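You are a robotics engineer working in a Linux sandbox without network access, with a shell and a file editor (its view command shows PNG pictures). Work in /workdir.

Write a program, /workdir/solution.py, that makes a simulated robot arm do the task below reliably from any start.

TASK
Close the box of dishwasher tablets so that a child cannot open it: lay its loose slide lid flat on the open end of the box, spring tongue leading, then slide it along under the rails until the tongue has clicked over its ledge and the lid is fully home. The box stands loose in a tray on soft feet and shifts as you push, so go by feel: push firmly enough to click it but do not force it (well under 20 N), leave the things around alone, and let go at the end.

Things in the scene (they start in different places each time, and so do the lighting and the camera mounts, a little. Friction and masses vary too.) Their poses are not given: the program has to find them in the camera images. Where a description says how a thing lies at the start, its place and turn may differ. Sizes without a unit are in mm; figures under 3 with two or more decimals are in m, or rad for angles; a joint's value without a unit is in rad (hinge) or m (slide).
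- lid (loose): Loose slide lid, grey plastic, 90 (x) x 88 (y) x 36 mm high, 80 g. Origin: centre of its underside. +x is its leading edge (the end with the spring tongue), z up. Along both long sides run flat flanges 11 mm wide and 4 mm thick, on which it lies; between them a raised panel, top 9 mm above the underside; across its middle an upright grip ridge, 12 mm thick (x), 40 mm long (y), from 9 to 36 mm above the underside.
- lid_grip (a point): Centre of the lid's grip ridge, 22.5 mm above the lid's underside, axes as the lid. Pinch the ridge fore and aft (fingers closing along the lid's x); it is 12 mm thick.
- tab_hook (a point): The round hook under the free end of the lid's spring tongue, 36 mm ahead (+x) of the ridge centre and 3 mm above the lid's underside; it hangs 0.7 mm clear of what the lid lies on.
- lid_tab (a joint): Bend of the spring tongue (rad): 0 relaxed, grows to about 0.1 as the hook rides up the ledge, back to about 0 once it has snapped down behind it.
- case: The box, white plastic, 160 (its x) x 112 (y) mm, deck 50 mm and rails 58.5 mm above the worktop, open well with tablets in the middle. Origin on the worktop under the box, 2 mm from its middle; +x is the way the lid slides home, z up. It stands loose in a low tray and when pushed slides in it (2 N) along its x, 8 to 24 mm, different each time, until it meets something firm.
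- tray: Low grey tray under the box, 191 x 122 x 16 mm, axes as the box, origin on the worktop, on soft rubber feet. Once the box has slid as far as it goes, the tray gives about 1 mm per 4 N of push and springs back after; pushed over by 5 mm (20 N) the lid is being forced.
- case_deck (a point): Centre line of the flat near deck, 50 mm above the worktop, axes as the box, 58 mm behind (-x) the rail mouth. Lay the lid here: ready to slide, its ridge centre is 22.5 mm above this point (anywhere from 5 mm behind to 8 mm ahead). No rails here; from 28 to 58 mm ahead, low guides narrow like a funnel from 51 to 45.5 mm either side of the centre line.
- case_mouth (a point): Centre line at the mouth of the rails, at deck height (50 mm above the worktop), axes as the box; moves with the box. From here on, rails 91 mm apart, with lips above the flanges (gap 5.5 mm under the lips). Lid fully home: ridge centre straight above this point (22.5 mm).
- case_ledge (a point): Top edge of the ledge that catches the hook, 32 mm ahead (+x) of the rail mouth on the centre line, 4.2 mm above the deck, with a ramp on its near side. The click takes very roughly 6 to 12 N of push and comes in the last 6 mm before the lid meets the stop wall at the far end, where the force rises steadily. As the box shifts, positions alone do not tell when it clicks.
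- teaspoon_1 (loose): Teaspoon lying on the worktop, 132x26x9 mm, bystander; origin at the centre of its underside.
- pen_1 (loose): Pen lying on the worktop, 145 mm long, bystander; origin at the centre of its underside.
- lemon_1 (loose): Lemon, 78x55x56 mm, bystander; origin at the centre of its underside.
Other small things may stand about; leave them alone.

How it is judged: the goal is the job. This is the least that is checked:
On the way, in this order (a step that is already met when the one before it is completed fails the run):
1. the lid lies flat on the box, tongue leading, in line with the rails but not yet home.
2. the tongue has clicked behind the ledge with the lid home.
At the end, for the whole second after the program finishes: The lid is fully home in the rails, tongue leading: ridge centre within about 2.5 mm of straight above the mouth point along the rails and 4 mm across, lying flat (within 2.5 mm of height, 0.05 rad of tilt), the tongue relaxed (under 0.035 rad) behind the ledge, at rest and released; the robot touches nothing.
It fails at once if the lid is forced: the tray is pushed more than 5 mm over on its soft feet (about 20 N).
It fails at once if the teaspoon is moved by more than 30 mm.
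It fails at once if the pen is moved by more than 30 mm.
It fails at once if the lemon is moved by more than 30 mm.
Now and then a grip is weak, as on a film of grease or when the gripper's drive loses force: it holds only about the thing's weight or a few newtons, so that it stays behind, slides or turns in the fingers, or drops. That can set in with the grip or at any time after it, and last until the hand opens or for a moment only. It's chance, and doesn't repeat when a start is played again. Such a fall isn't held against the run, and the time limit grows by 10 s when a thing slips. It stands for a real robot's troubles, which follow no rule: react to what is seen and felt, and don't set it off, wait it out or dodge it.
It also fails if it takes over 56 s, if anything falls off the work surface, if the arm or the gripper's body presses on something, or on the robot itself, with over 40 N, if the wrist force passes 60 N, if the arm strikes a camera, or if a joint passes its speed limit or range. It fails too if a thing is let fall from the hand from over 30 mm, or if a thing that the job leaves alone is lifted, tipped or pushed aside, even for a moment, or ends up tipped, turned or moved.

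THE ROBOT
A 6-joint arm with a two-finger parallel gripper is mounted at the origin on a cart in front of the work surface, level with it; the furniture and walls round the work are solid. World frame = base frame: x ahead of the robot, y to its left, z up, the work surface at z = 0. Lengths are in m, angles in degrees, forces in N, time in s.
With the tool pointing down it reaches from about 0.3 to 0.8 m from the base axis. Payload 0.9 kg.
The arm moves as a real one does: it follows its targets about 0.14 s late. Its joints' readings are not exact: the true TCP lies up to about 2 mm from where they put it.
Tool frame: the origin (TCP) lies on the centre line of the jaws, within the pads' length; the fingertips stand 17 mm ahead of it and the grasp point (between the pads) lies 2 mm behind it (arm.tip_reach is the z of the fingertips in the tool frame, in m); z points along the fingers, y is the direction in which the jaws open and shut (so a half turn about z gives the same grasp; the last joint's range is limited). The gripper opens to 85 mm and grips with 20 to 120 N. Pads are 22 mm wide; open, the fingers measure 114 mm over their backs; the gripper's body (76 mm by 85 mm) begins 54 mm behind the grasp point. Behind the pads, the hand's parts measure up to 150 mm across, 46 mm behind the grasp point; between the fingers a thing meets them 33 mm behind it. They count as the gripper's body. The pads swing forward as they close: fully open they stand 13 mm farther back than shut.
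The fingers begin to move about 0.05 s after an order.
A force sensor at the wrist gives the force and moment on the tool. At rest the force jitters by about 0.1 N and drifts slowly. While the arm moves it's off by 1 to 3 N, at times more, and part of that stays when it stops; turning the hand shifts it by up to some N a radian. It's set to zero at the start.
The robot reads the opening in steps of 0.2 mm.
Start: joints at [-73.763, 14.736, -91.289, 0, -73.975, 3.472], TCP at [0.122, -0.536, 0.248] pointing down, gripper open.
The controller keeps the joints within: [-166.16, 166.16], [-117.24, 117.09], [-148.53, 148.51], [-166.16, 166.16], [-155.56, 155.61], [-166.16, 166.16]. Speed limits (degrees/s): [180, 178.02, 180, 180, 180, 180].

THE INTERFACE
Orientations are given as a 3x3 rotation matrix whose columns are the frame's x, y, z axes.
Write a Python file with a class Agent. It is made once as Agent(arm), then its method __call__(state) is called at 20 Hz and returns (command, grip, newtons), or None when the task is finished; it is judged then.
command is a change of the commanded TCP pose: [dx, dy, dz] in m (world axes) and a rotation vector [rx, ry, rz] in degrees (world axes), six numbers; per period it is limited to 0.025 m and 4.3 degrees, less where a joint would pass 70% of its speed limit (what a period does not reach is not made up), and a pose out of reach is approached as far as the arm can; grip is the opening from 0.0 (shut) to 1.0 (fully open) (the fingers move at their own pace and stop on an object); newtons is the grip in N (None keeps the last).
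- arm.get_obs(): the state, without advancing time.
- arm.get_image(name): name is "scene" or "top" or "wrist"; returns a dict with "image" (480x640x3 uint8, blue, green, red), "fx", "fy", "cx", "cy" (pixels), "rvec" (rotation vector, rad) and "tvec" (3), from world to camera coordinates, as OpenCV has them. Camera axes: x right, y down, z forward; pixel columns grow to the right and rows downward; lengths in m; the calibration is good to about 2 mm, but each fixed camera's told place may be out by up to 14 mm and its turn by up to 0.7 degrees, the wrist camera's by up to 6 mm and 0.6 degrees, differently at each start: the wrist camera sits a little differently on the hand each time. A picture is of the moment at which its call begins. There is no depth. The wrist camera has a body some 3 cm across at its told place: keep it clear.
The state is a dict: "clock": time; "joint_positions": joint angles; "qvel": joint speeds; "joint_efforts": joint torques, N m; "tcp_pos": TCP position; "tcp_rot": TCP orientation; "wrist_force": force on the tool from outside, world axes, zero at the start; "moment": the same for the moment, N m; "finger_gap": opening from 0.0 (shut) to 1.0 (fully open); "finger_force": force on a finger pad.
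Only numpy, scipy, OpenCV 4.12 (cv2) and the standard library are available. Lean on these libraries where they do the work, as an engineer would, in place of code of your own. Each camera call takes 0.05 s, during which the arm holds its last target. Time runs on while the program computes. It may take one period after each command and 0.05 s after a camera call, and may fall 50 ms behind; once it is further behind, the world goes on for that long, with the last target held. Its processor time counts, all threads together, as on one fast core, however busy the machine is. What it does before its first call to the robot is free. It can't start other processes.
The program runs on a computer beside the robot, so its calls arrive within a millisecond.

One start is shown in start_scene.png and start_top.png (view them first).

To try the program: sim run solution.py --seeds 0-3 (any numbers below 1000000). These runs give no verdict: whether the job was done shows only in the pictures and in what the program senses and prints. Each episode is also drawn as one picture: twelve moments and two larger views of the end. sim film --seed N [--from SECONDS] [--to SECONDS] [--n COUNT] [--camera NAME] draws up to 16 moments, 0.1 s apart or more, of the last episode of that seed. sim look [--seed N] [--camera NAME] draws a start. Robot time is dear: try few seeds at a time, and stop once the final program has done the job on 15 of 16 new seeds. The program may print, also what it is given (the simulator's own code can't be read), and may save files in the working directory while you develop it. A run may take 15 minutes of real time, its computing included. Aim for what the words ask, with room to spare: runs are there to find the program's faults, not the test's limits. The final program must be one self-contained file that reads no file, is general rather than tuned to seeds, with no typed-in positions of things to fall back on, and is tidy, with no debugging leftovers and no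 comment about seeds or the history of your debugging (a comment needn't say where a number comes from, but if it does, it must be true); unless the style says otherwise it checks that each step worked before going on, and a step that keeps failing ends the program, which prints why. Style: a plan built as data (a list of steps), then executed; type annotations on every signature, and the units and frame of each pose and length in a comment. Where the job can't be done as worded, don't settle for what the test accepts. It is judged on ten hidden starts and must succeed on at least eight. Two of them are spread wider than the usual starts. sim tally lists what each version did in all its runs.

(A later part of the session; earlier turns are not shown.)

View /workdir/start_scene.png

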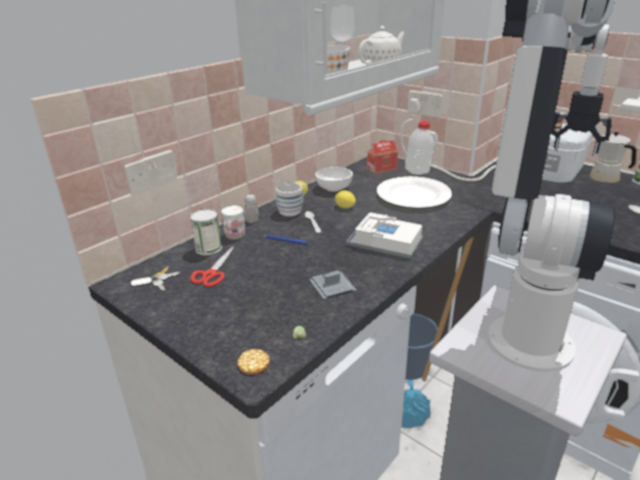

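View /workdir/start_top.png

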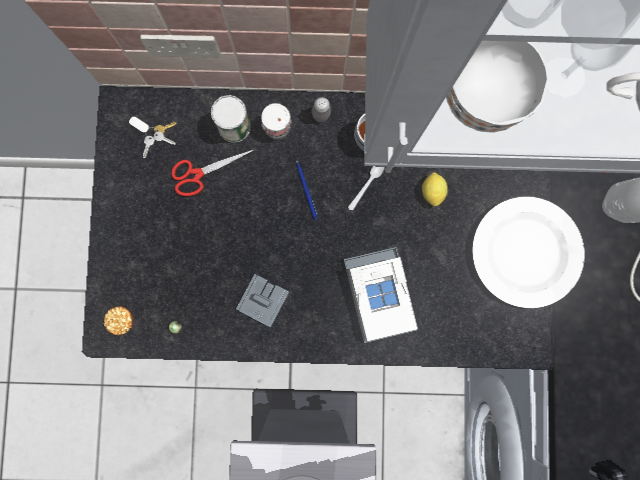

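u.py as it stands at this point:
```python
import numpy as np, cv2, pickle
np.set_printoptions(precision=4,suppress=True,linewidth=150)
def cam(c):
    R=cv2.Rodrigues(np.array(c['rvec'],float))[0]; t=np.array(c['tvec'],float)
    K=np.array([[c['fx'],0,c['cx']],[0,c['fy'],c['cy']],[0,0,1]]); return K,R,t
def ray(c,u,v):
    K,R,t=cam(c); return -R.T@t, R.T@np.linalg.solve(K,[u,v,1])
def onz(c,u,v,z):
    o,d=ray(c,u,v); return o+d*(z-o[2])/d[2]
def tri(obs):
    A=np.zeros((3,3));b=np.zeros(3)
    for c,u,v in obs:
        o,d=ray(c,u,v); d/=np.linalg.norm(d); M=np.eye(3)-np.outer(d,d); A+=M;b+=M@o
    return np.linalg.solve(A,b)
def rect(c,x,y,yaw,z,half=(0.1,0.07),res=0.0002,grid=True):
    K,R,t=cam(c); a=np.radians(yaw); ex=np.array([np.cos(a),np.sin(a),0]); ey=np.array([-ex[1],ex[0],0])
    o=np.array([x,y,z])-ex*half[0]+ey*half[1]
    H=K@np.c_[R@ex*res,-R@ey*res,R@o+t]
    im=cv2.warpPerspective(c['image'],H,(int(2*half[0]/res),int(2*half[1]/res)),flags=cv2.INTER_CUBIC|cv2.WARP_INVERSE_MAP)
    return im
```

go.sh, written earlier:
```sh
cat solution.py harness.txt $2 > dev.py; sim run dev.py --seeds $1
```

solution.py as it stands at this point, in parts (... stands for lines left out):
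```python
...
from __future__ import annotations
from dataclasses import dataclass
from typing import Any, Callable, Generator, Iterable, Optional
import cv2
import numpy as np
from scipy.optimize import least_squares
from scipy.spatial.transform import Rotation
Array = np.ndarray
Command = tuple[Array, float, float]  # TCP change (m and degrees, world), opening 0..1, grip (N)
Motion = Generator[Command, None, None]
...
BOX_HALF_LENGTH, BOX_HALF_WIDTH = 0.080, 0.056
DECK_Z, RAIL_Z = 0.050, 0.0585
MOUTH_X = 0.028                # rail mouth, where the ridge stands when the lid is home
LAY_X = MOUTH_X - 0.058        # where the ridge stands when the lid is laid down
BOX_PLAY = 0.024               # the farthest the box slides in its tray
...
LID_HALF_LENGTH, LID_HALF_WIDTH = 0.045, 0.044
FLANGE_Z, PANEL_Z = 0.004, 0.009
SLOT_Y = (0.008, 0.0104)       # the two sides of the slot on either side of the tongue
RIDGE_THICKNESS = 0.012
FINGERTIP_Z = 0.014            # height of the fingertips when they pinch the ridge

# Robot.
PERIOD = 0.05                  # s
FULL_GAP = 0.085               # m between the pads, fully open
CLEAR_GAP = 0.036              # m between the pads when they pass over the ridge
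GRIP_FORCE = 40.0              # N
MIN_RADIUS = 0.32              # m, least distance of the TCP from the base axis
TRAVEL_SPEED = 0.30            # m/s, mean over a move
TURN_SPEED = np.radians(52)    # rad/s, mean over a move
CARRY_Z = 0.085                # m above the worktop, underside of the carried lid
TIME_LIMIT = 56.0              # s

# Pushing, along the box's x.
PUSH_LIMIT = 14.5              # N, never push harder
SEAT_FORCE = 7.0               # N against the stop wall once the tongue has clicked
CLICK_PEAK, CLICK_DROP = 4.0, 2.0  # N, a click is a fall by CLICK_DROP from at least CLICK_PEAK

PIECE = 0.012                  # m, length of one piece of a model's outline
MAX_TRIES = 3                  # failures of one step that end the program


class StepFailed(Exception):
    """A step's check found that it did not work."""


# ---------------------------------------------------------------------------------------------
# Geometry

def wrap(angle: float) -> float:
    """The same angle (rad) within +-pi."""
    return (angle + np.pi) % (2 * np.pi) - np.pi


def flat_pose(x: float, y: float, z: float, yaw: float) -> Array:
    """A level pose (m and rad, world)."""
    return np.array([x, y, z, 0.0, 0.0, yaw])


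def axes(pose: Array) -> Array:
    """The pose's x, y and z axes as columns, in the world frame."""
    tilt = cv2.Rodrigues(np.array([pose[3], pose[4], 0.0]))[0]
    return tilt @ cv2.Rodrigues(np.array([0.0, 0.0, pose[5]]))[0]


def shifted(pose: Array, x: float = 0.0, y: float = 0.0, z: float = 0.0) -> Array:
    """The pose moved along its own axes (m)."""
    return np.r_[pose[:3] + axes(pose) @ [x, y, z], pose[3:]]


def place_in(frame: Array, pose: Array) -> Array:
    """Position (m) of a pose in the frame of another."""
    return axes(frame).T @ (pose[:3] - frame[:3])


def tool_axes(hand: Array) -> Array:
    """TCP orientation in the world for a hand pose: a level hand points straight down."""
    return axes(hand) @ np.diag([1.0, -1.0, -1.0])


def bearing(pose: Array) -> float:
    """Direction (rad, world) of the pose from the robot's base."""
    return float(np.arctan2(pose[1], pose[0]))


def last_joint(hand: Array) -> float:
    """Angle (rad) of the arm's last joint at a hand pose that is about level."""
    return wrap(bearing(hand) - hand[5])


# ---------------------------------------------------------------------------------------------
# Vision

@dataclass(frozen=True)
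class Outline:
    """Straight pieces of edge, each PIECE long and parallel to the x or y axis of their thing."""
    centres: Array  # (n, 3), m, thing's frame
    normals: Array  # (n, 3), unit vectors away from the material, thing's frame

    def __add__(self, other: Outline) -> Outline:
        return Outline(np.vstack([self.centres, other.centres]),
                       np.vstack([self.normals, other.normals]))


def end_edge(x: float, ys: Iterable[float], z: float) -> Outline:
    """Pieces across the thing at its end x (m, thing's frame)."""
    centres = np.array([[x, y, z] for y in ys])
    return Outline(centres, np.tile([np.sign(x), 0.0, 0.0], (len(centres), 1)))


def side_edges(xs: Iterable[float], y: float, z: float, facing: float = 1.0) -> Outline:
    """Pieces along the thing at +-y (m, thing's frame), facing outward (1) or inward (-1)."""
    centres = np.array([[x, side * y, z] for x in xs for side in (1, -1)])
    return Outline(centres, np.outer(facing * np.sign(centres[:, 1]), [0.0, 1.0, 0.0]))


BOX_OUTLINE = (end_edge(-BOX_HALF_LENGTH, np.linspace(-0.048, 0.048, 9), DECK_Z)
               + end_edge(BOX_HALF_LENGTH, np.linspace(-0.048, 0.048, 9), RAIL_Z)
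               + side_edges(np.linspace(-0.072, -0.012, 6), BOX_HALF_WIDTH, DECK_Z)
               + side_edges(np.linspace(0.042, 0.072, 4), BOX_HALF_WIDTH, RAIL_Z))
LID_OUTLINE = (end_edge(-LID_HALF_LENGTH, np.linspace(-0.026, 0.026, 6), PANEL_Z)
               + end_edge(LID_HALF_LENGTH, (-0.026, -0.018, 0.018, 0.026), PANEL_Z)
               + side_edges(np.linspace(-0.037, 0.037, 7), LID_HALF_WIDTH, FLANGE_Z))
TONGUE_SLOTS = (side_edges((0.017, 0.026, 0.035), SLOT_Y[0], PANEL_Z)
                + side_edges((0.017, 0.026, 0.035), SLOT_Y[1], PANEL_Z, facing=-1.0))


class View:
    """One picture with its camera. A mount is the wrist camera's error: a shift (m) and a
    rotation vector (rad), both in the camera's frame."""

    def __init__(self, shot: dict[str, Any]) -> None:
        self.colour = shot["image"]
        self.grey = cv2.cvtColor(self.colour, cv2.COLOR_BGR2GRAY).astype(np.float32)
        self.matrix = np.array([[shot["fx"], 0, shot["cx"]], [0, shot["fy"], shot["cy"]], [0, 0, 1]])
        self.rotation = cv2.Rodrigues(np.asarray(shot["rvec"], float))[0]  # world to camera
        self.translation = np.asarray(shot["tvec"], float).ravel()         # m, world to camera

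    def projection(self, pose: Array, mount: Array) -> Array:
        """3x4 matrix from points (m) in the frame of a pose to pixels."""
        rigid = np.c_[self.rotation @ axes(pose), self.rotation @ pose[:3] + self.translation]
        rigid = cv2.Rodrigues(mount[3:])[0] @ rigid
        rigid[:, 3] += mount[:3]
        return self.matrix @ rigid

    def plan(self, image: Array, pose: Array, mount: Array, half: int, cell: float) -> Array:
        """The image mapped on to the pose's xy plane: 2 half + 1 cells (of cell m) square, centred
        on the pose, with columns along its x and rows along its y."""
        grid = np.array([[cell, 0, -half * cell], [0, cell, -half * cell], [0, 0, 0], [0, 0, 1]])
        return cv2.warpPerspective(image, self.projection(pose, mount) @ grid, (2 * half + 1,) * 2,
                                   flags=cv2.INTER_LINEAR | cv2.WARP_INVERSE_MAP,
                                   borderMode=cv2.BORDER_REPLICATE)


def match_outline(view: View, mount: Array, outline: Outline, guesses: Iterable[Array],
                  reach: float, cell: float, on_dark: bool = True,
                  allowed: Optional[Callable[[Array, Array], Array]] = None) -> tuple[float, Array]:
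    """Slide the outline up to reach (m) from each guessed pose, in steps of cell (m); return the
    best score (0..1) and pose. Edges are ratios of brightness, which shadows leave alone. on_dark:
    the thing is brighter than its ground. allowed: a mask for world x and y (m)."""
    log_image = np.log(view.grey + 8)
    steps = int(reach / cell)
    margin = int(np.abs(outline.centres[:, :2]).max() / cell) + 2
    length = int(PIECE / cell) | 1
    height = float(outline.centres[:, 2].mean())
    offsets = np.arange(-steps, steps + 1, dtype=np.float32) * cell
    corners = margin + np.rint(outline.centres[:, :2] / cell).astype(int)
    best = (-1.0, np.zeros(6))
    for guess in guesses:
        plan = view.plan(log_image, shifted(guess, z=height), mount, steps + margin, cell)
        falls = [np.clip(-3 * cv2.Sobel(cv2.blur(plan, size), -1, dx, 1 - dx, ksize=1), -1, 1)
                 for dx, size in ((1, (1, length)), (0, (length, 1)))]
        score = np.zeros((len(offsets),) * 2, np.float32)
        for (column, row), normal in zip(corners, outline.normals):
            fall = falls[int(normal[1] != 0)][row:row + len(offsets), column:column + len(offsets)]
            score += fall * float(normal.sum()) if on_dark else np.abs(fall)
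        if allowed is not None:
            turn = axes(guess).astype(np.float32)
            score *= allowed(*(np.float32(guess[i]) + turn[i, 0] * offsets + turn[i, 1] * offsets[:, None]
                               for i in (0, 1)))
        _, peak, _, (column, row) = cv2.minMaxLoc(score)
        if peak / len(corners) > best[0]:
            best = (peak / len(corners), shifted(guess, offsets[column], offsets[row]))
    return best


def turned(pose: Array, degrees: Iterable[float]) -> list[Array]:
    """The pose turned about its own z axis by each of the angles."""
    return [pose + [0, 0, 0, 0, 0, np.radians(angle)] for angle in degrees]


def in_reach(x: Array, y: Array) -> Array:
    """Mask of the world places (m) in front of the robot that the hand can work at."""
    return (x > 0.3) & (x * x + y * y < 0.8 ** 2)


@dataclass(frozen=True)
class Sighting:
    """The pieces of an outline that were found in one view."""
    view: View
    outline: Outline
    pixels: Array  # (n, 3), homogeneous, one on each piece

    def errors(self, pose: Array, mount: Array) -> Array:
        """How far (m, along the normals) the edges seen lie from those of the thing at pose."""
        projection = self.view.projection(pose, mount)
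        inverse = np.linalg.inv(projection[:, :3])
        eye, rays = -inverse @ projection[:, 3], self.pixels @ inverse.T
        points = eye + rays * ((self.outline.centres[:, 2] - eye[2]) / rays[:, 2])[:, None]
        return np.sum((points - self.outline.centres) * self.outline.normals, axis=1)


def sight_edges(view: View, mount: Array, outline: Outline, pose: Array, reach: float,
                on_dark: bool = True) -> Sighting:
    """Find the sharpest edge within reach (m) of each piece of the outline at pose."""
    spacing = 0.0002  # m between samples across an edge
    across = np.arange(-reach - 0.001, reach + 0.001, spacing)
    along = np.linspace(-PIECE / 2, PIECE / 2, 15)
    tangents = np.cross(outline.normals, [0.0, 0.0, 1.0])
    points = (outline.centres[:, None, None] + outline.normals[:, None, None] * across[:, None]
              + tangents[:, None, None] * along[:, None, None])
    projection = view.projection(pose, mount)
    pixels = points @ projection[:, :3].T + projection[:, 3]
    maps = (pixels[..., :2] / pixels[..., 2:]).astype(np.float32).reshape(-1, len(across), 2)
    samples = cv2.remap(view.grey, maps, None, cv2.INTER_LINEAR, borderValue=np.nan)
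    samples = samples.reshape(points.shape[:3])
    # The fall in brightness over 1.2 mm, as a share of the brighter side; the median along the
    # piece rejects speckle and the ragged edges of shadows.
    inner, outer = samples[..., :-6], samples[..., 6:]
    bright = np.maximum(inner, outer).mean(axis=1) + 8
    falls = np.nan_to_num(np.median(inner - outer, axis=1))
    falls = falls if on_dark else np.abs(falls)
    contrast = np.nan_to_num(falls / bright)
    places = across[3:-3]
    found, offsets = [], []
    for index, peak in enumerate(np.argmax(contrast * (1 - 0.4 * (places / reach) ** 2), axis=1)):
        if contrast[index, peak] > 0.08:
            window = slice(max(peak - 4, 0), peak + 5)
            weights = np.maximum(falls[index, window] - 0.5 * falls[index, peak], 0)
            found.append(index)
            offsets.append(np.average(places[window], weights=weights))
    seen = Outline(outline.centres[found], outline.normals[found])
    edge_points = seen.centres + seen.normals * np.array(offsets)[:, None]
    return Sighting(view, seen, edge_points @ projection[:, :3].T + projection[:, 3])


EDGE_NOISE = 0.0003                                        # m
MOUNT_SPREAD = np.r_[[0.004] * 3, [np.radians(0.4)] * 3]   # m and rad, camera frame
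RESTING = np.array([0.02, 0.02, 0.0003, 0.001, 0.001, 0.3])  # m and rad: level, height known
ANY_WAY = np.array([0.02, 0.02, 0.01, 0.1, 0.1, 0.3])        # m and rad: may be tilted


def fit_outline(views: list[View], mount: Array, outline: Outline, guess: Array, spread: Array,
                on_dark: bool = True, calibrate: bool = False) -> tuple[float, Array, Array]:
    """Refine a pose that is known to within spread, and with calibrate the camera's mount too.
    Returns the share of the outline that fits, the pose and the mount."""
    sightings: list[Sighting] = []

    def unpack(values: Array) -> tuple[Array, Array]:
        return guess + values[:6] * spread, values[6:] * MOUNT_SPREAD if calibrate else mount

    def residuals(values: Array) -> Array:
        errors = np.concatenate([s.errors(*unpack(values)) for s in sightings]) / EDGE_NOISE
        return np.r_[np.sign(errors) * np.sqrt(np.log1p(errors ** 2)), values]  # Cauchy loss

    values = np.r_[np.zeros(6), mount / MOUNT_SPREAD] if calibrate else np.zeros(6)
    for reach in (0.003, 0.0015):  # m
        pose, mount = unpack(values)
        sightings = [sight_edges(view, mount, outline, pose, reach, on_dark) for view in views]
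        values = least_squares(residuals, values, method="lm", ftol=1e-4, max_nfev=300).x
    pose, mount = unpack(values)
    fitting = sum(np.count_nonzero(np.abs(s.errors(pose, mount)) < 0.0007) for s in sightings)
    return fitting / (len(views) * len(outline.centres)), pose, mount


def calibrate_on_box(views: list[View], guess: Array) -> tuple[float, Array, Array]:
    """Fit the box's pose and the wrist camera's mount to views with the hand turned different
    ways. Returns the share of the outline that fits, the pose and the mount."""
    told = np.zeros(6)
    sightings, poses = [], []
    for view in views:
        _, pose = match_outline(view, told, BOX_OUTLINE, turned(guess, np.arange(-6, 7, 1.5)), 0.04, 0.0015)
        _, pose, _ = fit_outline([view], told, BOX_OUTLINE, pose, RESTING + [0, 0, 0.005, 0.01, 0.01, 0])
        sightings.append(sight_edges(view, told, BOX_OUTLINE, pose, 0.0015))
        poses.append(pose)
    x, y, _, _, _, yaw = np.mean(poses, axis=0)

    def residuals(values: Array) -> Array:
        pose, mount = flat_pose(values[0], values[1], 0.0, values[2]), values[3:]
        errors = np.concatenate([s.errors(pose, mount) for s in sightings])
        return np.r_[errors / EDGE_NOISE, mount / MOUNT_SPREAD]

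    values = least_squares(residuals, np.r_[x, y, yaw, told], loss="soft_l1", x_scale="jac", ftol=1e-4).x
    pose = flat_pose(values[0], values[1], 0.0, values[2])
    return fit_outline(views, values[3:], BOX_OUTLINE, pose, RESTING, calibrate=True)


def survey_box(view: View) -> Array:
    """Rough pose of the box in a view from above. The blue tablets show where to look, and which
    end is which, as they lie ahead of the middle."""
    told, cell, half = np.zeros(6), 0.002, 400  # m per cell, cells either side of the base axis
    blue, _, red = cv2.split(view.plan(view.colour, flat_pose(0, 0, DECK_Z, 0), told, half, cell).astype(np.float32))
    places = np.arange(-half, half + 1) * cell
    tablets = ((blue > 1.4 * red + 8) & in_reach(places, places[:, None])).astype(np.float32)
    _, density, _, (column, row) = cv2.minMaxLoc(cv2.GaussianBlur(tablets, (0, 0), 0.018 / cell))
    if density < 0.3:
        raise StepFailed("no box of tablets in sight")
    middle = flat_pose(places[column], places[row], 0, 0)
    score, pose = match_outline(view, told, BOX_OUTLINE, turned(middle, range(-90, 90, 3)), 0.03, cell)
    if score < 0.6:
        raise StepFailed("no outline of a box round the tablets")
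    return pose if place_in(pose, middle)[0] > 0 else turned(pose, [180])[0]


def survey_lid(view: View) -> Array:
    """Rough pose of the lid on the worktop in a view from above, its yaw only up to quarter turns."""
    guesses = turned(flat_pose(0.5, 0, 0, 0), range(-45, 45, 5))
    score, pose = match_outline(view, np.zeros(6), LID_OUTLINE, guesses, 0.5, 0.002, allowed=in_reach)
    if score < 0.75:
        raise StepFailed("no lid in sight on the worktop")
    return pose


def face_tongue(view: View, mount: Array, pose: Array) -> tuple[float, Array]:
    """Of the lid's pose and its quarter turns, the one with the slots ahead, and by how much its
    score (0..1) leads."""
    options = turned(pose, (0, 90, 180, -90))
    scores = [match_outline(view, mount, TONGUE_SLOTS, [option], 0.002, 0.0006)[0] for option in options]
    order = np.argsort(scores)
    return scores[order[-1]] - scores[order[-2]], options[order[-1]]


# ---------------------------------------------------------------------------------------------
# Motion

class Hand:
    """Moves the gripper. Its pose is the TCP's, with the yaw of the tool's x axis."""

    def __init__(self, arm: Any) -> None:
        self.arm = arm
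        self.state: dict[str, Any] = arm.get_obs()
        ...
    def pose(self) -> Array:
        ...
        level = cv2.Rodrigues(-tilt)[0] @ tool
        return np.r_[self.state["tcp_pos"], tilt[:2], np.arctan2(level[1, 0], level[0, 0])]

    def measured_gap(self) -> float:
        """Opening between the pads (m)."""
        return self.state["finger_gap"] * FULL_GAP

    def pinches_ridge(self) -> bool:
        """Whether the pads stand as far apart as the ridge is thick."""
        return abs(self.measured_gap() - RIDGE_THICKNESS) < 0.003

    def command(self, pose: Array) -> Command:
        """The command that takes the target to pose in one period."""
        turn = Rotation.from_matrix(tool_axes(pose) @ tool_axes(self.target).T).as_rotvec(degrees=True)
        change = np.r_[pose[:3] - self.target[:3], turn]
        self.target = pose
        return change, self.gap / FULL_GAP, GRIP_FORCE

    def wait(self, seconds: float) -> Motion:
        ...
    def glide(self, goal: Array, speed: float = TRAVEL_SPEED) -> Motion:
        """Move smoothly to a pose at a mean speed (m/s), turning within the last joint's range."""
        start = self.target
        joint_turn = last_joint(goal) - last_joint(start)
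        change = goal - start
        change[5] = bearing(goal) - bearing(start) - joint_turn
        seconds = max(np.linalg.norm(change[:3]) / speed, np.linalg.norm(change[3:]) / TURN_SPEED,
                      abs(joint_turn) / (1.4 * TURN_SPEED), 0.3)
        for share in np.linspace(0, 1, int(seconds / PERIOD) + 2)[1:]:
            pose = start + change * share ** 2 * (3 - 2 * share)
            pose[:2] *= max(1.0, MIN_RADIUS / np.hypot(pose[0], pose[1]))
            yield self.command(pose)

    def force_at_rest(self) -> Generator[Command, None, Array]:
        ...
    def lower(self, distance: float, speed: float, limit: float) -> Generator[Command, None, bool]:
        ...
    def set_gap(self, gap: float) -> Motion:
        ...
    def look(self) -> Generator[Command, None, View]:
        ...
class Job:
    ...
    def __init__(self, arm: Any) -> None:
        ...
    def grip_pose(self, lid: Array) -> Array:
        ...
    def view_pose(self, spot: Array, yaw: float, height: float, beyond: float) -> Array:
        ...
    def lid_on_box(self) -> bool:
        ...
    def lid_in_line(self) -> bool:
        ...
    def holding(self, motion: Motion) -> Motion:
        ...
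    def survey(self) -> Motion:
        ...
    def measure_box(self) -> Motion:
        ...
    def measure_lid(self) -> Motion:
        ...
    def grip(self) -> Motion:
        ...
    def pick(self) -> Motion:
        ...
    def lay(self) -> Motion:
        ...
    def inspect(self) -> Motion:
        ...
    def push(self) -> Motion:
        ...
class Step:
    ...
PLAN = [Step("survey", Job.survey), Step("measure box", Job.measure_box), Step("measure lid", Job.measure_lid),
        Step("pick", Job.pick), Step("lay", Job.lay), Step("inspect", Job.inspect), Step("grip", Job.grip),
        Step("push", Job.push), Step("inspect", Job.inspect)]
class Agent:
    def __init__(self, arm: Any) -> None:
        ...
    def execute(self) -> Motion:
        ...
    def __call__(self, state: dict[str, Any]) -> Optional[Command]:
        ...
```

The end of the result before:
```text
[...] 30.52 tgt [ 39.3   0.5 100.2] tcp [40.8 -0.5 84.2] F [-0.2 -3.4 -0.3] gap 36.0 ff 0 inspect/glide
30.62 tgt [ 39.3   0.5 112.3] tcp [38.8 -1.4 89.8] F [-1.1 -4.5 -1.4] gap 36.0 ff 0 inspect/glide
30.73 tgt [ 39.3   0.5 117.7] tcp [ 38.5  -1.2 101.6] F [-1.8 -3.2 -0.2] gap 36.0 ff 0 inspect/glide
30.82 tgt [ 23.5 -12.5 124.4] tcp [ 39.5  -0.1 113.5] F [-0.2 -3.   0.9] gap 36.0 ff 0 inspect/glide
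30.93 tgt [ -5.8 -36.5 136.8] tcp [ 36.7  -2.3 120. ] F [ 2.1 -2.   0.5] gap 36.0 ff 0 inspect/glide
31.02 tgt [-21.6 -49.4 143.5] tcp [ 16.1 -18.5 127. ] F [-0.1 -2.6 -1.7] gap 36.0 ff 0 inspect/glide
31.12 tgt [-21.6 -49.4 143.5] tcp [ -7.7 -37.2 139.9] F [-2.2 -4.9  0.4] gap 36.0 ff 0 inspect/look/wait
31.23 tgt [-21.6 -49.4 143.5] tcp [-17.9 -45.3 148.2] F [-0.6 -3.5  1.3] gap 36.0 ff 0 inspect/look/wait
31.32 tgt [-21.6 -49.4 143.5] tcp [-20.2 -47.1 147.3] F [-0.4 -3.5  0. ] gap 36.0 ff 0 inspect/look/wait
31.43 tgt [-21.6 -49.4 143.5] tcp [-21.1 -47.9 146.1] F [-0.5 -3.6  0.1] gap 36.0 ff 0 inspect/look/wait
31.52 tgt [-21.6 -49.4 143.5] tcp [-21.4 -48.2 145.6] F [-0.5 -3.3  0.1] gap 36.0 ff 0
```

```bash
cd /workdir; python3 - <<'E'
s=open('solution.py').read()
s=s[:s.index("# ---------------------------------------------------------------------------------------------\n# The job")]
a=s.index("# Robot.\n"); b=s.index("class StepFailed")
s=s[:a]+'''# Robot.
PERIOD = 0.05                  # s
FULL_GAP = 0.085               # m between the pads, fully open
CLEAR_GAP = 0.036              # m between the pads when they pass over the ridge
GRIP_FORCE = 40.0              # N
MIN_RADIUS = 0.32              # m, least distance of the TCP from the base axis
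TRAVEL_SPEED = 0.30            # m/s, mean over a move
ACCELERATION = 1.5             # m/s^2, peak
TURN_SPEED = np.radians(52)    # rad/s, mean over a move
HOVER = 0.033                  # m along the lid's z, from the grip up to where the fingers clear the ridge
CARRY_Z = 0.085                # m above the worktop, underside of the carried lid

# Pushing, in the box frame.
FREE_SPEED, FEEL_SPEED, LOADED_SPEED = 0.025, 0.008, 0.004  # m/s along x
RAMP_RUN = 0.022               # m along x short of home, from where the hook may meet its ramp
CLICK_RUN = 0.008              # m along x short of home, from where the tongue may click
LOADED = 4.0                   # N, more than it takes to slide the box in its tray
CLICK_DROP = 2.5               # N, the fall from a loaded push that marks the click
SEAT_FORCE = 5.5               # N against the stop wall once the tongue has clicked
PUSH_LIMIT = 15.0              # N, the push is given up here
DOWN_FORCE = 1.0               # N with which the lid is kept on the deck
YIELD_Y, YIELD_Z = 0.0006, 0.00025  # m/s per N with which the hand gives way along y and z
HOME_TOLERANCE = 0.002         # m along x

PIECE = 0.012                  # m, length of one piece of a model's outline
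MAX_FAILURES = 3               # of one step; then the program ends


'''+s[b:]
s=s.replace('''        seconds = max(np.linalg.norm(change[:3]) / speed, np.linalg.norm(change[3:]) / TURN_SPEED,
                      abs(joint_turn) / (1.4 * TURN_SPEED), 0.3)
''','''        distance = np.linalg.norm(change[:3])
        seconds = max(distance / speed, np.sqrt(6 * distance / ACCELERATION),
                      np.linalg.norm(change[3:]) / TURN_SPEED, abs(joint_turn) / (1.4 * TURN_SPEED))
''')
a=s.index("    def pinches_ridge"); b=s.index("    def command(")
s=s[:a]+s[b:]
s=s.replace('''

# ---------------------------------------------------------------------------------------------
# Motion
''','''

def fit_lid(view: View, mount: Array, guess: Array, on_dark: bool) -> tuple[float, Array]:
    """Refine the lid's pose: level at the guessed height, unless tilted or raised fits clearly
    better. Returns the share of the outline that fits and the pose."""
    share, pose, _ = fit_outline([view], mount, LID_OUTLINE, guess, RESTING, on_dark)
    if share < 0.85:
        free_share, free_pose, _ = fit_outline([view], mount, LID_OUTLINE, guess, ANY_WAY, on_dark)
        if free_share > share + 0.2:
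            return free_share, free_pose
    return share, flat_pose(pose[0], pose[1], guess[2], pose[5])


def search_lid(view: View, mount: Array, near: Array, box: Array) -> Array:
    """Pose of the lid, turned any way within 0.08 m of a pose, on the worktop or on the box."""
    def over_box(x: Array, y: Array) -> Array:
        (xx, xy, _), (yx, yy, _), _ = axes(box).T
        dx, dy = x - box[0], y - box[1]
        return (np.abs(xx * dx + xy * dy) < BOX_HALF_LENGTH) & (np.abs(yx * dx + yy * dy) < BOX_HALF_WIDTH)

    grounds = [(0.0, True, lambda x, y: ~over_box(x, y))]  # height (m), dark, where
    if np.linalg.norm(near[:2] - box[:2]) < 0.16:          # m, the search reaches over the box
        grounds.append((DECK_Z, False, over_box))
    found = []
    for z, on_dark, allowed in grounds:
        guesses = turned(flat_pose(near[0], near[1], z, near[5]), range(-44, 45, 4))
        _, pose = match_outline(view, mount, LID_OUTLINE, guesses, 0.08, 0.0015, on_dark, allowed)
        _, pose = fit_lid(view, mount, pose, on_dark)
        lead, pose = face_tongue(view, mount, pose, on_dark)
        share, pose = fit_lid(view, mount, pose, on_dark)
        if lead > 0.15 and share > 0.55:
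            found.append((share + lead, pose))
    if not found:
        raise StepFailed("no lid, right way up, in the wrist picture")
    return max(found, key=lambda candidate: candidate[0])[1]


# ---------------------------------------------------------------------------------------------
# Motion
''')
s=s.replace("def face_tongue(view: View, mount: Array, pose: Array)","def face_tongue(view: View, mount: Array, pose: Array, on_dark: bool)").replace("[option], 0.002, 0.0006)[0] for","[option], 0.002, 0.0006, on_dark)[0] for")
s+='''# ---------------------------------------------------------------------------------------------
# The job

class Job:
    """The steps, and what they know about the scene."""

    def __init__(self, arm: Any) -> None:
        self.arm = arm
        self.hand = Hand(arm)
        self.park = self.hand.target   # hand pose that leaves the view from above clear
        wrist = View(arm.get_image("wrist"))
        self.camera = place_in(self.park, -wrist.rotation.T @ wrist.translation)  # m, hand's frame
        self.mount = np.zeros(6)       # error of the wrist camera's mount, see View
        self.box = np.zeros(6)         # pose of the box frame
        self.lid = np.zeros(6)         # pose of the lid frame, as last seen or felt
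        self.box_seen = False          # the wrist camera has measured the box
        self.lid_seen = False          # and the lid, since it was last touched
        self.jaw_turn = np.pi / 2      # rad, the hand's yaw less the lid's when it grips
        self.grip_z = FINGERTIP_Z + arm.tip_reach  # m, TCP above the lid's underside when it grips
        self.free_force = np.zeros(3)  # N, world, what the wrist read just before the grip

    # Conditions

    def box_measured(self) -> bool:
        """Whether the box's pose and the camera's mount are known closely."""
        return self.box_seen

    def lid_in_line(self) -> bool:
        """Whether the lid was seen flat on the deck, tongue leading, where the guides will take it."""
        x, y, z = place_in(self.box, self.lid)  # m, box frame
        return bool(self.lid_seen and x > LAY_X - 0.008 and abs(y) < 0.0035 and abs(z - DECK_Z) < 0.003
                    and np.hypot(self.lid[3], self.lid[4]) < 0.05
                    and abs(wrap(self.lid[5] - self.box[5])) < 0.08)

    def lid_home(self) -> bool:
        """Whether the lid was seen fully home."""
        return self.lid_in_line() and abs(self.way_home()) < HOME_TOLERANCE

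    def way_home(self) -> float:
        """How far (m, along the box's x) the lid has yet to slide."""
        return MOUTH_X - place_in(self.box, self.lid)[0]

    # Parts of steps

    def grip_pose(self, lid: Array) -> Array:
        """Hand pose that pinches the ridge of a lid at this pose."""
        return shifted(lid, z=self.grip_z) + [0, 0, 0, 0, 0, self.jaw_turn]

    def look_down(self, spot: Array, yaw: float, height: float, beyond: float) -> Generator[Command, None, View]:
        """A wrist picture with the hand at this yaw (rad, world) and the camera height (m) above a
        pose and beyond (m) past it along the hand's x. From there a thing's top hides its walls."""
        yield from self.hand.glide(shifted(flat_pose(*spot[:3], yaw), *([beyond, 0, height] - self.camera)))
        return (yield from self.hand.look())

    def track_box(self, view: View) -> bool:
        """Follow the box's shift in its tray; return whether the view shows the box."""
        guesses = turned(self.box, np.arange(-4.5, 5, 1.5))
        _, box = match_outline(view, self.mount, BOX_OUTLINE, guesses, BOX_PLAY + 0.008, 0.0015)
        share, box, _ = fit_outline([view], self.mount, BOX_OUTLINE, box, RESTING)
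        if share > 0.55:
            self.box = flat_pose(box[0], box[1], 0.0, box[5])
        return share > 0.55

    def carry(self, lid: Array, speed: float) -> Motion:
        """Take the lid to a pose at a mean speed (m/s); stop if it leaves the fingers."""
        for command in self.hand.glide(self.grip_pose(lid), speed):
            yield command
            if self.hand.measured_gap() < RIDGE_THICKNESS / 2:
                self.lid = flat_pose(*self.hand.pose()[:2], 0.0, self.lid[5])
                raise StepFailed("the lid slipped out of the fingers")

    def let_go(self) -> Motion:
        """Open the fingers and raise them clear of the ridge."""
        if self.hand.gap < CLEAR_GAP:
            yield from self.hand.set_gap(CLEAR_GAP)
        self.hand.gap = CLEAR_GAP
        rise = self.grip_z + HOVER - place_in(self.lid, self.hand.target)[2]  # m, along the lid's z
        if rise > 0:
            yield from self.hand.glide(shifted(self.hand.target, z=rise), 0.08)

    def inspect(self) -> Motion:
        """Let go, then measure the box and the lid that was left on it."""
        yield from self.let_go()
        view = yield from self.look_down(shifted(self.box, z=DECK_Z), self.hand.target[5], 0.22, 0.025)
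        if not self.track_box(view):
            raise StepFailed("the box is not where it was")
        guesses = turned(flat_pose(self.lid[0], self.lid[1], DECK_Z, self.lid[5]), range(-6, 7, 2))
        score, lid = match_outline(view, self.mount, LID_OUTLINE + TONGUE_SLOTS, guesses, 0.012, 0.001, False)
        share, lid = fit_lid(view, self.mount, lid, False)
        if score < 0.45 or share < 0.5:
            raise StepFailed("the lid is not where it was left")
        self.lid, self.lid_seen = lid, True

    # Steps

    def survey(self) -> Motion:
        """Find the box and the lid roughly, from above."""
        if self.hand.target is not self.park:
            yield from self.hand.glide(shifted(self.hand.target, z=self.park[2] - self.hand.target[2]))
            yield from self.hand.glide(self.park)
        view = View(self.arm.get_image("top"))
        if not self.box_seen:
            self.box = survey_box(view)
        self.lid, self.lid_seen = survey_lid(view), False

    def measure_box(self) -> Motion:
        """Look at the box with the hand turned two ways, which also shows where the camera sits."""
        spot, views = shifted(self.box, z=DECK_Z), []
        for turn in np.radians([-45, 45]):
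            views.append((yield from self.look_down(spot, bearing(spot) + turn, 0.24, 0.04)))
        share, box, mount = calibrate_on_box(views, self.box)
        if share < 0.5:
            raise StepFailed("the box's outline does not fit the wrist pictures")
        self.box, self.mount, self.box_seen = flat_pose(box[0], box[1], 0.0, box[5]), mount, True

    def measure_lid(self) -> Motion:
        """Measure the lid wherever it lies near its last known place."""
        yield from self.let_go()
        view = yield from self.look_down(self.lid, bearing(self.lid), 0.26, 0.04)
        self.lid, self.lid_seen = search_lid(view, self.mount, self.lid, self.box), True

    def grip(self) -> Motion:
        """Come down on the ridge and pinch it."""
        self.lid_seen = False
        yield from self.hand.glide(shifted(self.grip_pose(self.lid), z=HOVER))
        if (yield from self.hand.lower(HOVER, 0.045, 8.0)):
            raise StepFailed("the fingers met something on the way down to the ridge")
        self.free_force = yield from self.hand.force_at_rest()
        yield from self.hand.set_gap(0.0)
        if abs(self.hand.measured_gap() - RIDGE_THICKNESS) > 0.003:
            raise StepFailed("the fingers did not close on the ridge")

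    def pick(self) -> Motion:
        """Grip the lid, with the hand the way round that suits the last joint, and lift it."""
        self.jaw_turn = min((np.pi / 2, -np.pi / 2), key=lambda turn: max(
            abs(wrap(last_joint(pose) - turn)) for pose in (self.lid, self.box)))
        yield from self.grip()
        yield from self.carry(flat_pose(self.lid[0], self.lid[1], CARRY_Z, self.lid[5]), 0.12)

    def lay(self) -> Motion:
        """Carry the lid over the deck and lower it until it touches."""
        yield from self.carry(shifted(self.box, LAY_X, 0, CARRY_Z), 0.2)
        self.lid = shifted(self.box, LAY_X, 0, DECK_Z)
        margin = 0.004  # m above and below the deck's height, searched slowly
        if not (yield from self.hand.lower(CARRY_Z - DECK_Z - margin, 0.035, 5.0)):
            yield from self.hand.lower(2 * margin, 0.006, 2.0)

    def check_laid(self) -> Motion:
        """See that the lid lies flat and in line."""
        yield from self.inspect()
        if not self.lid_in_line():
            raise StepFailed("the lid does not lie in line with the rails")

    def push(self) -> Motion:
        """Slide the lid along, giving way across and up, until it has clicked and meets the wall."""
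        hand, frame = self.hand, axes(self.box)
        home = place_in(self.box, hand.pose())[0] + self.way_home()  # m, TCP's x in the unshifted box frame
        gripped = hand.measured_gap()
        # What the lid is off the centre line (m) and the line of the rails (rad) is eased out.
        off_line = np.r_[frame[:, 1] * place_in(self.box, self.lid)[1], 0, 0, wrap(self.lid[5] - self.box[5])]
        peak, trough = 0.0, None  # N, the most before the click and the least after it
        for _ in range(round(20 / PERIOD)):
            force = frame.T @ (hand.state["wrist_force"] - self.free_force)  # N, box frame
            push, to_go = -force[0], home - place_in(self.box, hand.pose())[0]
            self.lid = shifted(hand.pose(), z=-self.grip_z) - [0, 0, 0, 0, 0, self.jaw_turn]
            if abs(hand.measured_gap() - gripped) > 0.0015:
                raise StepFailed("the grip gave way")
            if push > PUSH_LIMIT or to_go < -BOX_PLAY - 0.012:
                break
            if trough is not None:
                trough = min(trough, push)
                if push > max(SEAT_FORCE, trough + CLICK_DROP):
                    print(f"Clicked at {peak:.1f} N, seated with {push:.1f} N.")
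                    return
            elif to_go < CLICK_RUN:
                peak = max(peak, push)
                if peak > LOADED and push < peak - CLICK_DROP:
                    trough = push
            speed = LOADED_SPEED if push > LOADED else FEEL_SPEED if to_go < RAMP_RUN else FREE_SPEED
            velocity = frame @ [speed, YIELD_Y * force[1], YIELD_Z * (force[2] - DOWN_FORCE)]  # m/s, world
            yield hand.command(hand.target + np.r_[velocity * PERIOD, 0, 0, 0] - 0.15 * off_line)
            off_line *= 0.85
        raise StepFailed("no click and stop wall were felt within the limits of force and travel")

    def check_home(self) -> Motion:
        """See that the lid is fully home."""
        yield from self.inspect()
        if not self.lid_home():
            raise StepFailed(f"the lid is not home, {1000 * self.way_home():.1f} mm to go")


@dataclass(frozen=True)
class Step:
    """One entry of the plan."""
    name: str
    action: Callable[[Job], Motion]
    on_failure: str                                  # the step to go back to
    skip_if: Optional[Callable[[Job], bool]] = None  # its work is already done


PLAN = [
    Step("survey", Job.survey, on_failure="survey"),
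    Step("measure box", Job.measure_box, on_failure="survey", skip_if=Job.box_measured),
    Step("measure lid", Job.measure_lid, on_failure="survey"),
    Step("pick", Job.pick, on_failure="measure lid", skip_if=Job.lid_in_line),
    Step("lay", Job.lay, on_failure="measure lid", skip_if=Job.lid_in_line),
    Step("check laid", Job.check_laid, on_failure="measure lid", skip_if=Job.lid_in_line),
    Step("grip", Job.grip, on_failure="check laid", skip_if=Job.lid_home),
    Step("push", Job.push, on_failure="check laid", skip_if=Job.lid_home),
    Step("check home", Job.check_home, on_failure="check laid", skip_if=Job.lid_home),
]


def execute(plan: list[Step], job: Job) -> Motion:
    """Run the plan, going back after a failed step and giving up on one that keeps failing."""
    names = [step.name for step in plan]
    failures = dict.fromkeys(names, 0)
    index = 0
    while index < len(plan):
        step = plan[index]
        try:
            if step.skip_if is None or not step.skip_if(job):
                yield from step.action(job)
            index += 1
        except StepFailed as reason:
            failures[step.name] += 1
            print(f"{job.hand.state['clock']:.1f} s: '{step.name}' failed: {reason}.")
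            if failures[step.name] >= MAX_FAILURES:
                print(f"Giving up: '{step.name}' keeps failing.")
                yield from job.let_go()
                return
            index = names.index(step.on_failure)
    print(f"The box is closed: lid seen {1000 * job.way_home():.1f} mm short of the stop wall.")


class Agent:
    """Hands the robot the plan's commands, one each period."""

    def __init__(self, arm: Any) -> None:
        self.job = Job(arm)
        self.commands = execute(PLAN, self.job)

    def __call__(self, state: dict[str, Any]) -> Optional[Command]:
        self.job.hand.state = state
        return next(self.commands, None)
'''
open('solution.py','w').write(s)
E
cat > t2.py <<'E'
from u import *
from solution import *
import solution as S, sys, time
for f in sys.argv[1:]:
  shots,rows,m=pickle.load(open(f,'rb'))
  for n,st,c in shots[4:]:
    if n!='wrist': continue
    r=([r for r in rows if r[0]['clock']>st['clock']]+rows[-1:])[0]; box,lid=r[2],r[3]; v=View(c); dark=lid[2]<.02
    t=time.process_time()
    try: p=search_lid(v,m,lid+[.01,.02,0,0,0,.3],box); e=np.r_[(p-lid)[:3]*1e3,p[3:5],wrap(p[5]-lid[5])].round(2)
    except StepFailed as x: e=x
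    t=time.process_time()-t
    print(f,'%.1f'%st['clock'],(place_in(box,lid)*1e3).round(1),'yaw %.3f'%wrap(lid[5]-box[5]),'score %.2f share %.2f lead %.2f'%(match_outline(v,m,LID_OUTLINE+TONGUE_SLOTS,[lid],.002,.001,dark)[0],fit_lid(v,m,lid,dark)[0],face_tongue(v,m,lid,dark)[0]),e,'%.2f'%t)
E
OMP_NUM_THREADS=1 python3 t2.py d/r_04623.pkl; sh go.sh 1-5
```

```text
d/r_04623.pkl 8.3 [  86.7 -405.8    0. ] yaw 0.183 score 0.99 share 1.00 lead 0.98 [-0. -0.  0.  0.  0. -0.] 0.14
d/r_04623.pkl 19.7 [-31.6   0.2  50.3] yaw 0.001 score 0.80 share 0.83 lead 0.43 [ 0.  -0.  -0.3  0.   0.  -0. ] 0.38
d/r_04623.pkl 31.6 [27.9 -0.6 50.9] yaw -0.002 score 0.70 share 0.67 lead 0.70 no lid, right way up, in the wrist picture 0.39
seed 1: ran (30.74 s, 0.44 s of it while the program computed)
  peaks (forces smoothed over 0.04 s; joint_speed as a share of its limit): {'wrist_N': 12.87, 'joint_speed': 0.44}
  printed:
    Clicked at 8.9 N, seated with 6.3 N.
    The box is closed: lid seen -0.2 mm short of the stop wall.
    d/r_04623.pkl mount [-0.0028  0.0033  0.0012  0.0017 -0.0051 -0.0012] box [ 0.458 -0.151  0.     0.     0.     0.314]
seed 2: ran (36.38 s, 0.73 s of it while the program computed)
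  peaks (forces smoothed over 0.04 s; joint_speed as a share of its limit): {'wrist_N': 11.36, 'joint_speed': 0.44}
  printed:
    26.6 s: 'push' failed: the grip gave way.
    Clicked at 10.2 N, seated with 6.2 N.
    The box is closed: lid seen 1.1 mm short of the stop wall.
    d/r_04623.pkl mount [0.0007 0.006  0.0028 0.0069 0.0046 0.0013] box [ 0.512  0.239  0.     0.     0.    -0.297]
seed 3: ran (29.19 s, 0.64 s of it while the program computed)
  peaks (forces smoothed over 0.04 s; joint_speed as a share of its limit): {'wrist_N': 12.14, 'joint_speed': 0.52}
  printed:
    Clicked at 11.0 N, seated with 5.7 N.
    The box is closed: lid seen 0.4 mm short of the stop wall.
    d/r_04623.pkl mount [ 0.0012  0.0017 -0.0011  0.0034 -0.0048 -0.0016] box [ 0.593 -0.129  0.     0.     0.     0.053]
seed 4: ran (30.7 s, 0.45 s of it while the program computed)
  peaks (forces smoothed over 0.04 s; joint_speed as a share of its limit): {'wrist_N': 10.76, 'joint_speed': 0.44}
  printed:
    Clicked at 10.1 N, seated with 6.0 N.
    The box is closed: lid seen 0.4 mm short of the stop wall.
    d/r_04623.pkl mount [-0.001  -0.0004  0.0055  0.0061  0.0033  0.0012] box [ 0.549  0.159  0.     0.     0.    -0.292]
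seed 5: stopped at 25.70 s: the arm or the gripper's body pressed on something with over 40 N (arm wrist1 on wall_unit_left_c2) (25.7 s, 0.43 s of it while the program computed)
  peaks (forces smoothed over 0.04 s; joint_speed as a share of its limit): {'wrist_N': 12.18, 'joint_speed': 0.43}
seed 1 drawn, picture: /workdir/pics/film_9_1.png
seed 2 drawn, picture: /workdir/pics/film_9_2.png
seed 3 drawn, picture: /workdir/pics/film_9_3.png
seed 4 drawn, picture: /workdir/pics/film_9_4.png
seed 5 drawn, picture: /workdir/pics/film_9_5.png
5 run
```

View /workdir/pics/film_9_5.png

```bash
cd /workdir; sim film --seed 5 --from 23 --to 25.7 --n 4 --camera top; sim film --seed 5 --from 25.6 --to 25.7 --n 1 --camera scene
```

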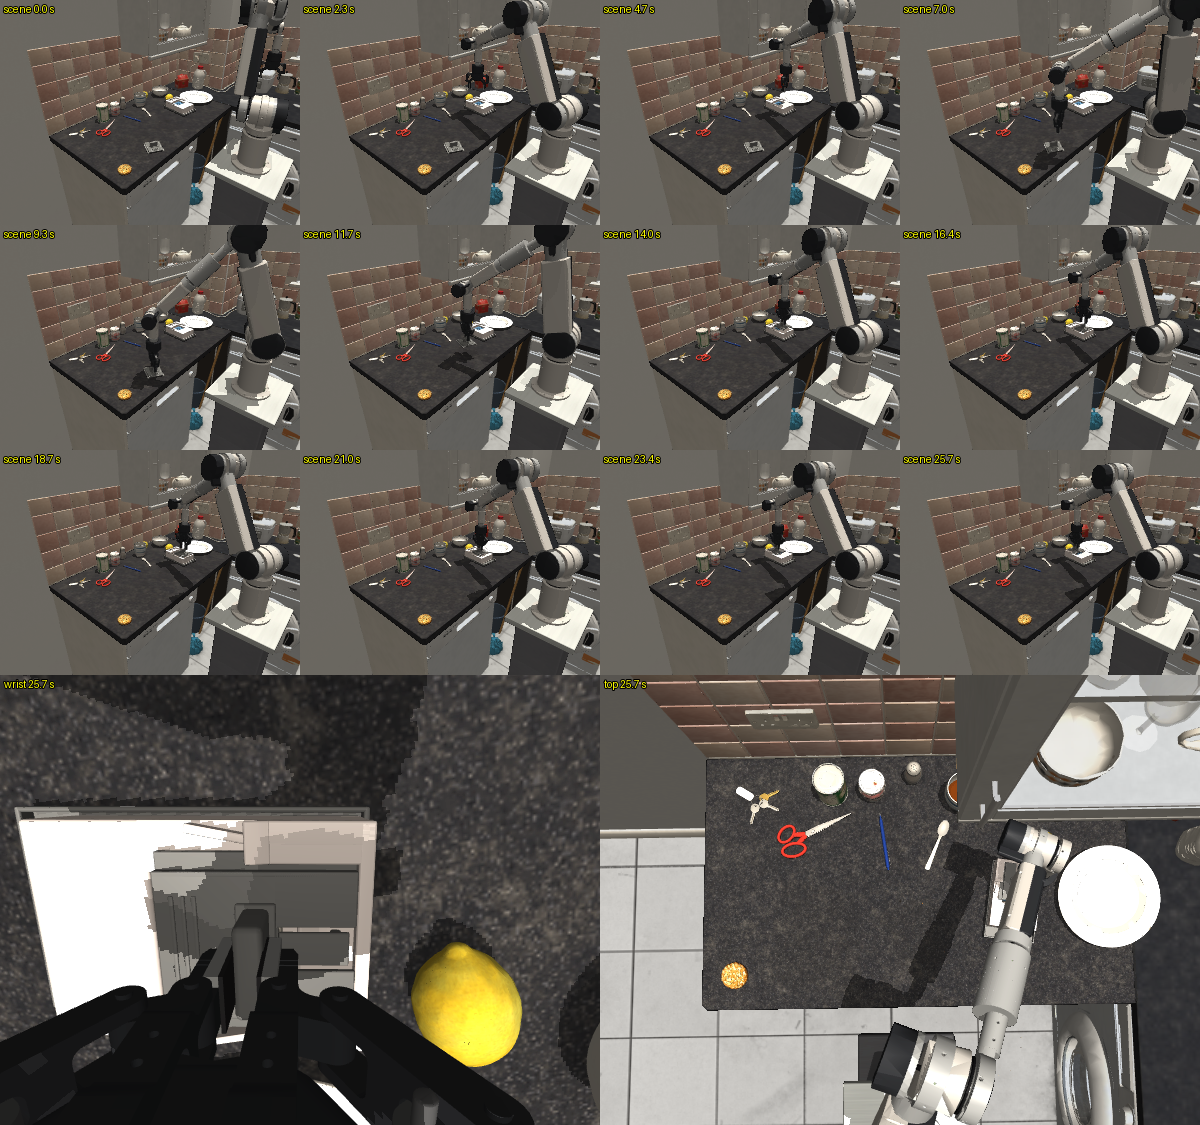

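```text
picture: /workdir/pics/part_0_5.png
picture: /workdir/pics/part_1_5.png
```

```bash
cd /workdir; cp solution.py v1_pinch.py; python3 - <<'E'
s=open('solution.py').read()
def rep(a,b):
    global s
    assert s.count(a)==1,(a,s.count(a)); s=s.replace(a,b)
def between(a,b,new):
    global s
    i=s.index(a); j=s.index(b,i); s=s[:i]+new+s[j:]
rep('''
# Pushing, in the box frame.
''','''
# The arm's wrist rides some 0.3 m above the TCP, level with the cupboard that overhangs the back of
# the worktop. Leaning the hand back towards the robot keeps it clear.
PUSH_LEAN = np.radians(12)     # rad about the box's y, when pushing and inspecting
PICK_LEAN = np.radians(8)      # rad about the lid's y, when picking a lid that lies far out
FAR_OUT = 0.60                 # m, world x

# Pushing, in the box frame.
PUSH_GAP = 0.028               # m between the pads, which straddle the ridge; the rear one pushes
PUSH_Z = 0.036                 # m, TCP above the lid's underside
''')
between("DOWN_FORCE =","HOME_TOL","YIELD_Y, YIELD_Z = 0.0006, 0.00025  # m/s per N with which the hand gives way along y and z\n")
rep('''def place_in(''','''def leaned(pose: Array, heading: float, angle: float) -> Array:
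    """The pose with its top tipped back by angle, away from a heading (both rad, world)."""
    return pose + angle * np.array([0, 0, 0, np.sin(heading), -np.cos(heading), 0])


def place_in(''')
rep("        self.free_force = np.zeros(3)  # N, world, what the wrist read just before the grip\n","")
between("    def grip_pose(","    def track_box",'''    def hand_at(self, lid: Array, height: float) -> Array:
        """Hand pose with the jaws fore and aft of the ridge, height (m) above a lid's underside."""
        return shifted(lid, z=height) + [0, 0, 0, 0, 0, self.jaw_turn]

    def look_down(self, spot: Array, yaw: float, height: float, beyond: float,
                  lean: float = 0.0) -> Generator[Command, None, View]:
        """A wrist picture with the hand at this yaw (rad, world) and the camera height (m) above a
        pose and beyond (m) past it along the hand's x; from there a thing's top hides its walls.
        The hand leans back by lean (rad) from the pose's x."""
        eye = leaned(shifted(flat_pose(*spot[:3], yaw), beyond, 0, height), spot[5], lean)
        yield from self.hand.glide(shifted(eye, *-self.camera))
        return (yield from self.hand.look())

    def straddle(self, goal: Array, gap: float) -> Motion:
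        """Bring the hand down over the ridge to a pose, the pads gap (m) apart."""
        self.lid_seen, self.hand.gap = False, gap
        yield from self.hand.glide(shifted(goal, z=HOVER))
        if (yield from self.hand.lower(HOVER, 0.045, 8.0)):
            raise StepFailed("the fingers met something on the way down to the ridge")

''')
rep("self.hand.glide(self.grip_pose(lid), speed)","self.hand.glide(self.hand_at(lid, self.grip_z), speed)")
rep("view = yield from self.look_down(shifted(self.box, z=DECK_Z), self.hand.target[5], 0.22, 0.025)",
    "spot = shifted(self.box, -0.01, 0, DECK_Z)\n        view = yield from self.look_down(spot, self.box[5] + self.jaw_turn, 0.22, 0.025, PUSH_LEAN)")
rep("[-45, 45]","[-15, 70]")
rep("bearing(self.lid), 0.26, 0.04)","bearing(self.lid) + np.radians(30), 0.27, 0.03)")
between("    def grip(self)","    def lay(",'''    def pick(self) -> Motion:
        """Pinch the ridge, with the hand the way round that suits the last joint, and lift the lid."""
        self.jaw_turn = min((np.pi / 2, -np.pi / 2), key=lambda turn: max(
            abs(wrap(last_joint(pose) - turn)) for pose in (self.lid, self.box)))
        x, y, *_, yaw = self.lid
        # A lid pinched with a lean swings into line with the pads as it leaves the worktop.
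        lean = PICK_LEAN * np.sign(np.cos(yaw)) if x > FAR_OUT else 0.0
        height = self.grip_z + RIDGE_THICKNESS * abs(lean)  # m; a lean dips the rear fingertip
        yield from self.straddle(leaned(self.hand_at(self.lid, height), yaw, lean), CLEAR_GAP)
        yield from self.hand.wait(0.2)
        yield from self.hand.set_gap(0.0)
        if abs(self.hand.measured_gap() - RIDGE_THICKNESS) > 0.004:
            raise StepFailed("the fingers did not close on the ridge")
        yield from self.carry(leaned(flat_pose(x, y, CARRY_Z, yaw), yaw, lean), 0.12)

''')
between("    def push(self)","    def check_home",'''    def push(self) -> Motion:
        """Slide the lid home with a fingertip behind its ridge, then ease off."""
        hand = self.hand
        lid = shifted(self.box, MOUTH_X - self.way_home(), 0, DECK_Z)  # where it is, but on the centre line
        yield from self.straddle(leaned(self.hand_at(lid, PUSH_Z), lid[5], PUSH_LEAN), PUSH_GAP)
        # How far (m, along the box's x) the TCP is ahead of the ridge's centre when the tip bears on it.
        lead = (PUSH_GAP * np.cos(PUSH_LEAN) - RIDGE_THICKNESS) / 2 - self.arm.tip_reach * np.sin(PUSH_LEAN)
        try:
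            yield from self.feel_for_click(lead)
        finally_placeholder
''')
between("        try:\n            yield from self.feel","    def check_home",'''        trouble = yield from self.feel_for_click(MOUTH_X + lead)
        yield from hand.glide(hand.target - np.r_[axes(self.box)[:, 0] * 0.007, 0, 0, 0], 0.02)
        yield from hand.wait(0.2)
        self.lid = shifted(self.box, place_in(self.box, hand.pose())[0], 0, DECK_Z)
        if trouble:
            raise StepFailed(trouble)

''')
rep("    def inspect(self)",'''    def feel_for_click(self, home: float) -> Generator[Command, None, Optional[str]]:
        """Push along the rails, giving way across and up, until the force has fallen with the click
        and risen again at the stop wall. home (m) is the TCP's x in the box frame with the lid home,
        were the box not to shift. Returns what went wrong, if anything."""
        hand, frame = self.hand, axes(self.box)
        rest = yield from hand.force_at_rest()
        peak, trough = 0.0, None  # N, the most before the click and the least after it
        for _ in range(round(PUSH_TIME / PERIOD)):
            force = frame.T @ (hand.state["wrist_force"] - rest)  # N, box frame
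            push, to_go = -force[0], home - place_in(self.box, hand.pose())[0]  # N and m
            if hand.measured_gap() > PUSH_GAP + 0.004:
                return "the fingers gave way"
            if push > PUSH_LIMIT:
                return f"the push reached {push:.1f} N without a click"
            if to_go < -BOX_PLAY - 0.012:
                break
            if trough is not None:
                trough = min(trough, push)
                if push > max(SEAT_FORCE, trough + CLICK_DROP):
                    print(f"Clicked at {peak:.1f} N, seated with {push:.1f} N.")
                    return None
            elif to_go < CLICK_RUN:
                peak = max(peak, push)
                if peak > LOADED and push < peak - CLICK_DROP:
                    trough = push
            speed = LOADED_SPEED if push > LOADED else FEEL_SPEED if to_go < RAMP_RUN else FREE_SPEED
            velocity = frame @ [speed, YIELD_Y * force[1], YIELD_Z * force[2]]  # m/s, world
            yield hand.command(hand.target + np.r_[velocity * PERIOD, 0, 0, 0])
        return "the lid met no stop wall"

    def inspect(self)''')
rep("HOME_TOLERANCE = 0.002 ","PUSH_TIME = 20.0               # s, the longest a push may take\nHOME_TOLERANCE = 0.002 ")
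rep('''    Step("grip", Job.grip, on_failure="check laid", skip_if=Job.lid_home),\n''',"")
between("    grounds = [(0.0","        _, pose = fit_lid(view, mount, pose, on_dark)",'''    # The height (m) of each ground, whether it is dark, where it is, and the outline and the turns
    # (degrees) to try. Among the box's own edges it takes the slots as well to tell the lid.
    grounds = [(0.0, True, lambda x, y: ~over_box(x, y), LID_OUTLINE, range(-44, 45, 4))]
    if np.linalg.norm(near[:2] - box[:2]) < 0.16:  # m, the search reaches over the box
        grounds.append((DECK_Z, False, over_box, LID_OUTLINE + TONGUE_SLOTS, range(-180, 180, 3)))
    found = []
    for z, on_dark, allowed, outline, turns in grounds:
        guesses = turned(flat_pose(near[0], near[1], z, near[5]), turns)
        _, pose = match_outline(view, mount, outline, guesses, 0.08, 0.0012, on_dark, allowed)
''')
open('solution.py','w').write(s)
h=open('harness.txt').read()
h=h.replace("(int(s.shots[0][2]['fx']*1000)%100000)","(int(abs(s.shots[1][2]['tvec'][0])*1e7)%100000)")
open('harness.txt','w').write(h)
E
OMP_NUM_THREADS=1 python3 t2.py d/r_04623.pkl; sh go.sh 5-6
```

```text
d/r_04623.pkl 8.8 [ 120.9 -431.7    0. ] yaw -0.491 score 1.00 share 1.00 lead 0.84 [-0.  0.  0.  0.  0. -0.] 0.15
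d/r_04623.pkl 19.4 [-30.    0.1  50. ] yaw 0.001 score 0.95 share 0.88 lead 0.48 [-2.58  0.83  0.    0.    0.   -0.01] 0.86
d/r_04623.pkl 28.5 [17.9 -0.5 50. ] yaw -0.002 score 0.61 share 0.67 lead 0.27 [ 0.  0.  0.  0.  0. -0.] 0.81
d/r_04623.pkl 35.0 [26.9  0.4 52.9] yaw 0.006 score 0.57 share 0.67 lead 0.17 [11.66  7.03 -0.1  -0.02 -0.03 -1.57] 0.96
seed 5: ran (29.54 s, 0.49 s of it while the program computed)
  peaks (forces smoothed over 0.04 s; joint_speed as a share of its limit): {'wrist_N': 10.21, 'joint_speed': 0.44}
  printed:
    Clicked at 7.7 N, seated with 5.9 N.
    The box is closed: lid seen 1.6 mm short of the stop wall.
    d/r_14488.pkl mount [ 0.0036 -0.0025  0.0019  0.0061  0.0029  0.0004] box [ 0.585 -0.26   0.     0.     0.    -0.161]
seed 6: ran (30.52 s, 0.42 s of it while the program computed)
  peaks (forces smoothed over 0.04 s; joint_speed as a share of its limit): {'wrist_N': 10.14, 'joint_speed': 0.44}
  printed:
    Clicked at 7.5 N, seated with 5.6 N.
    The box is closed: lid seen -0.1 mm short of the stop wall.
    d/r_81936.pkl mount [ 0.0009  0.0034 -0.003   0.0055  0.0034  0.0009] box [ 0.588  0.161  0.     0.     0.    -0.092]
seed 5 drawn, picture: /workdir/pics/film_11_5.png
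seed 6 drawn, picture: /workdir/pics/film_11_6.png
2 run
```

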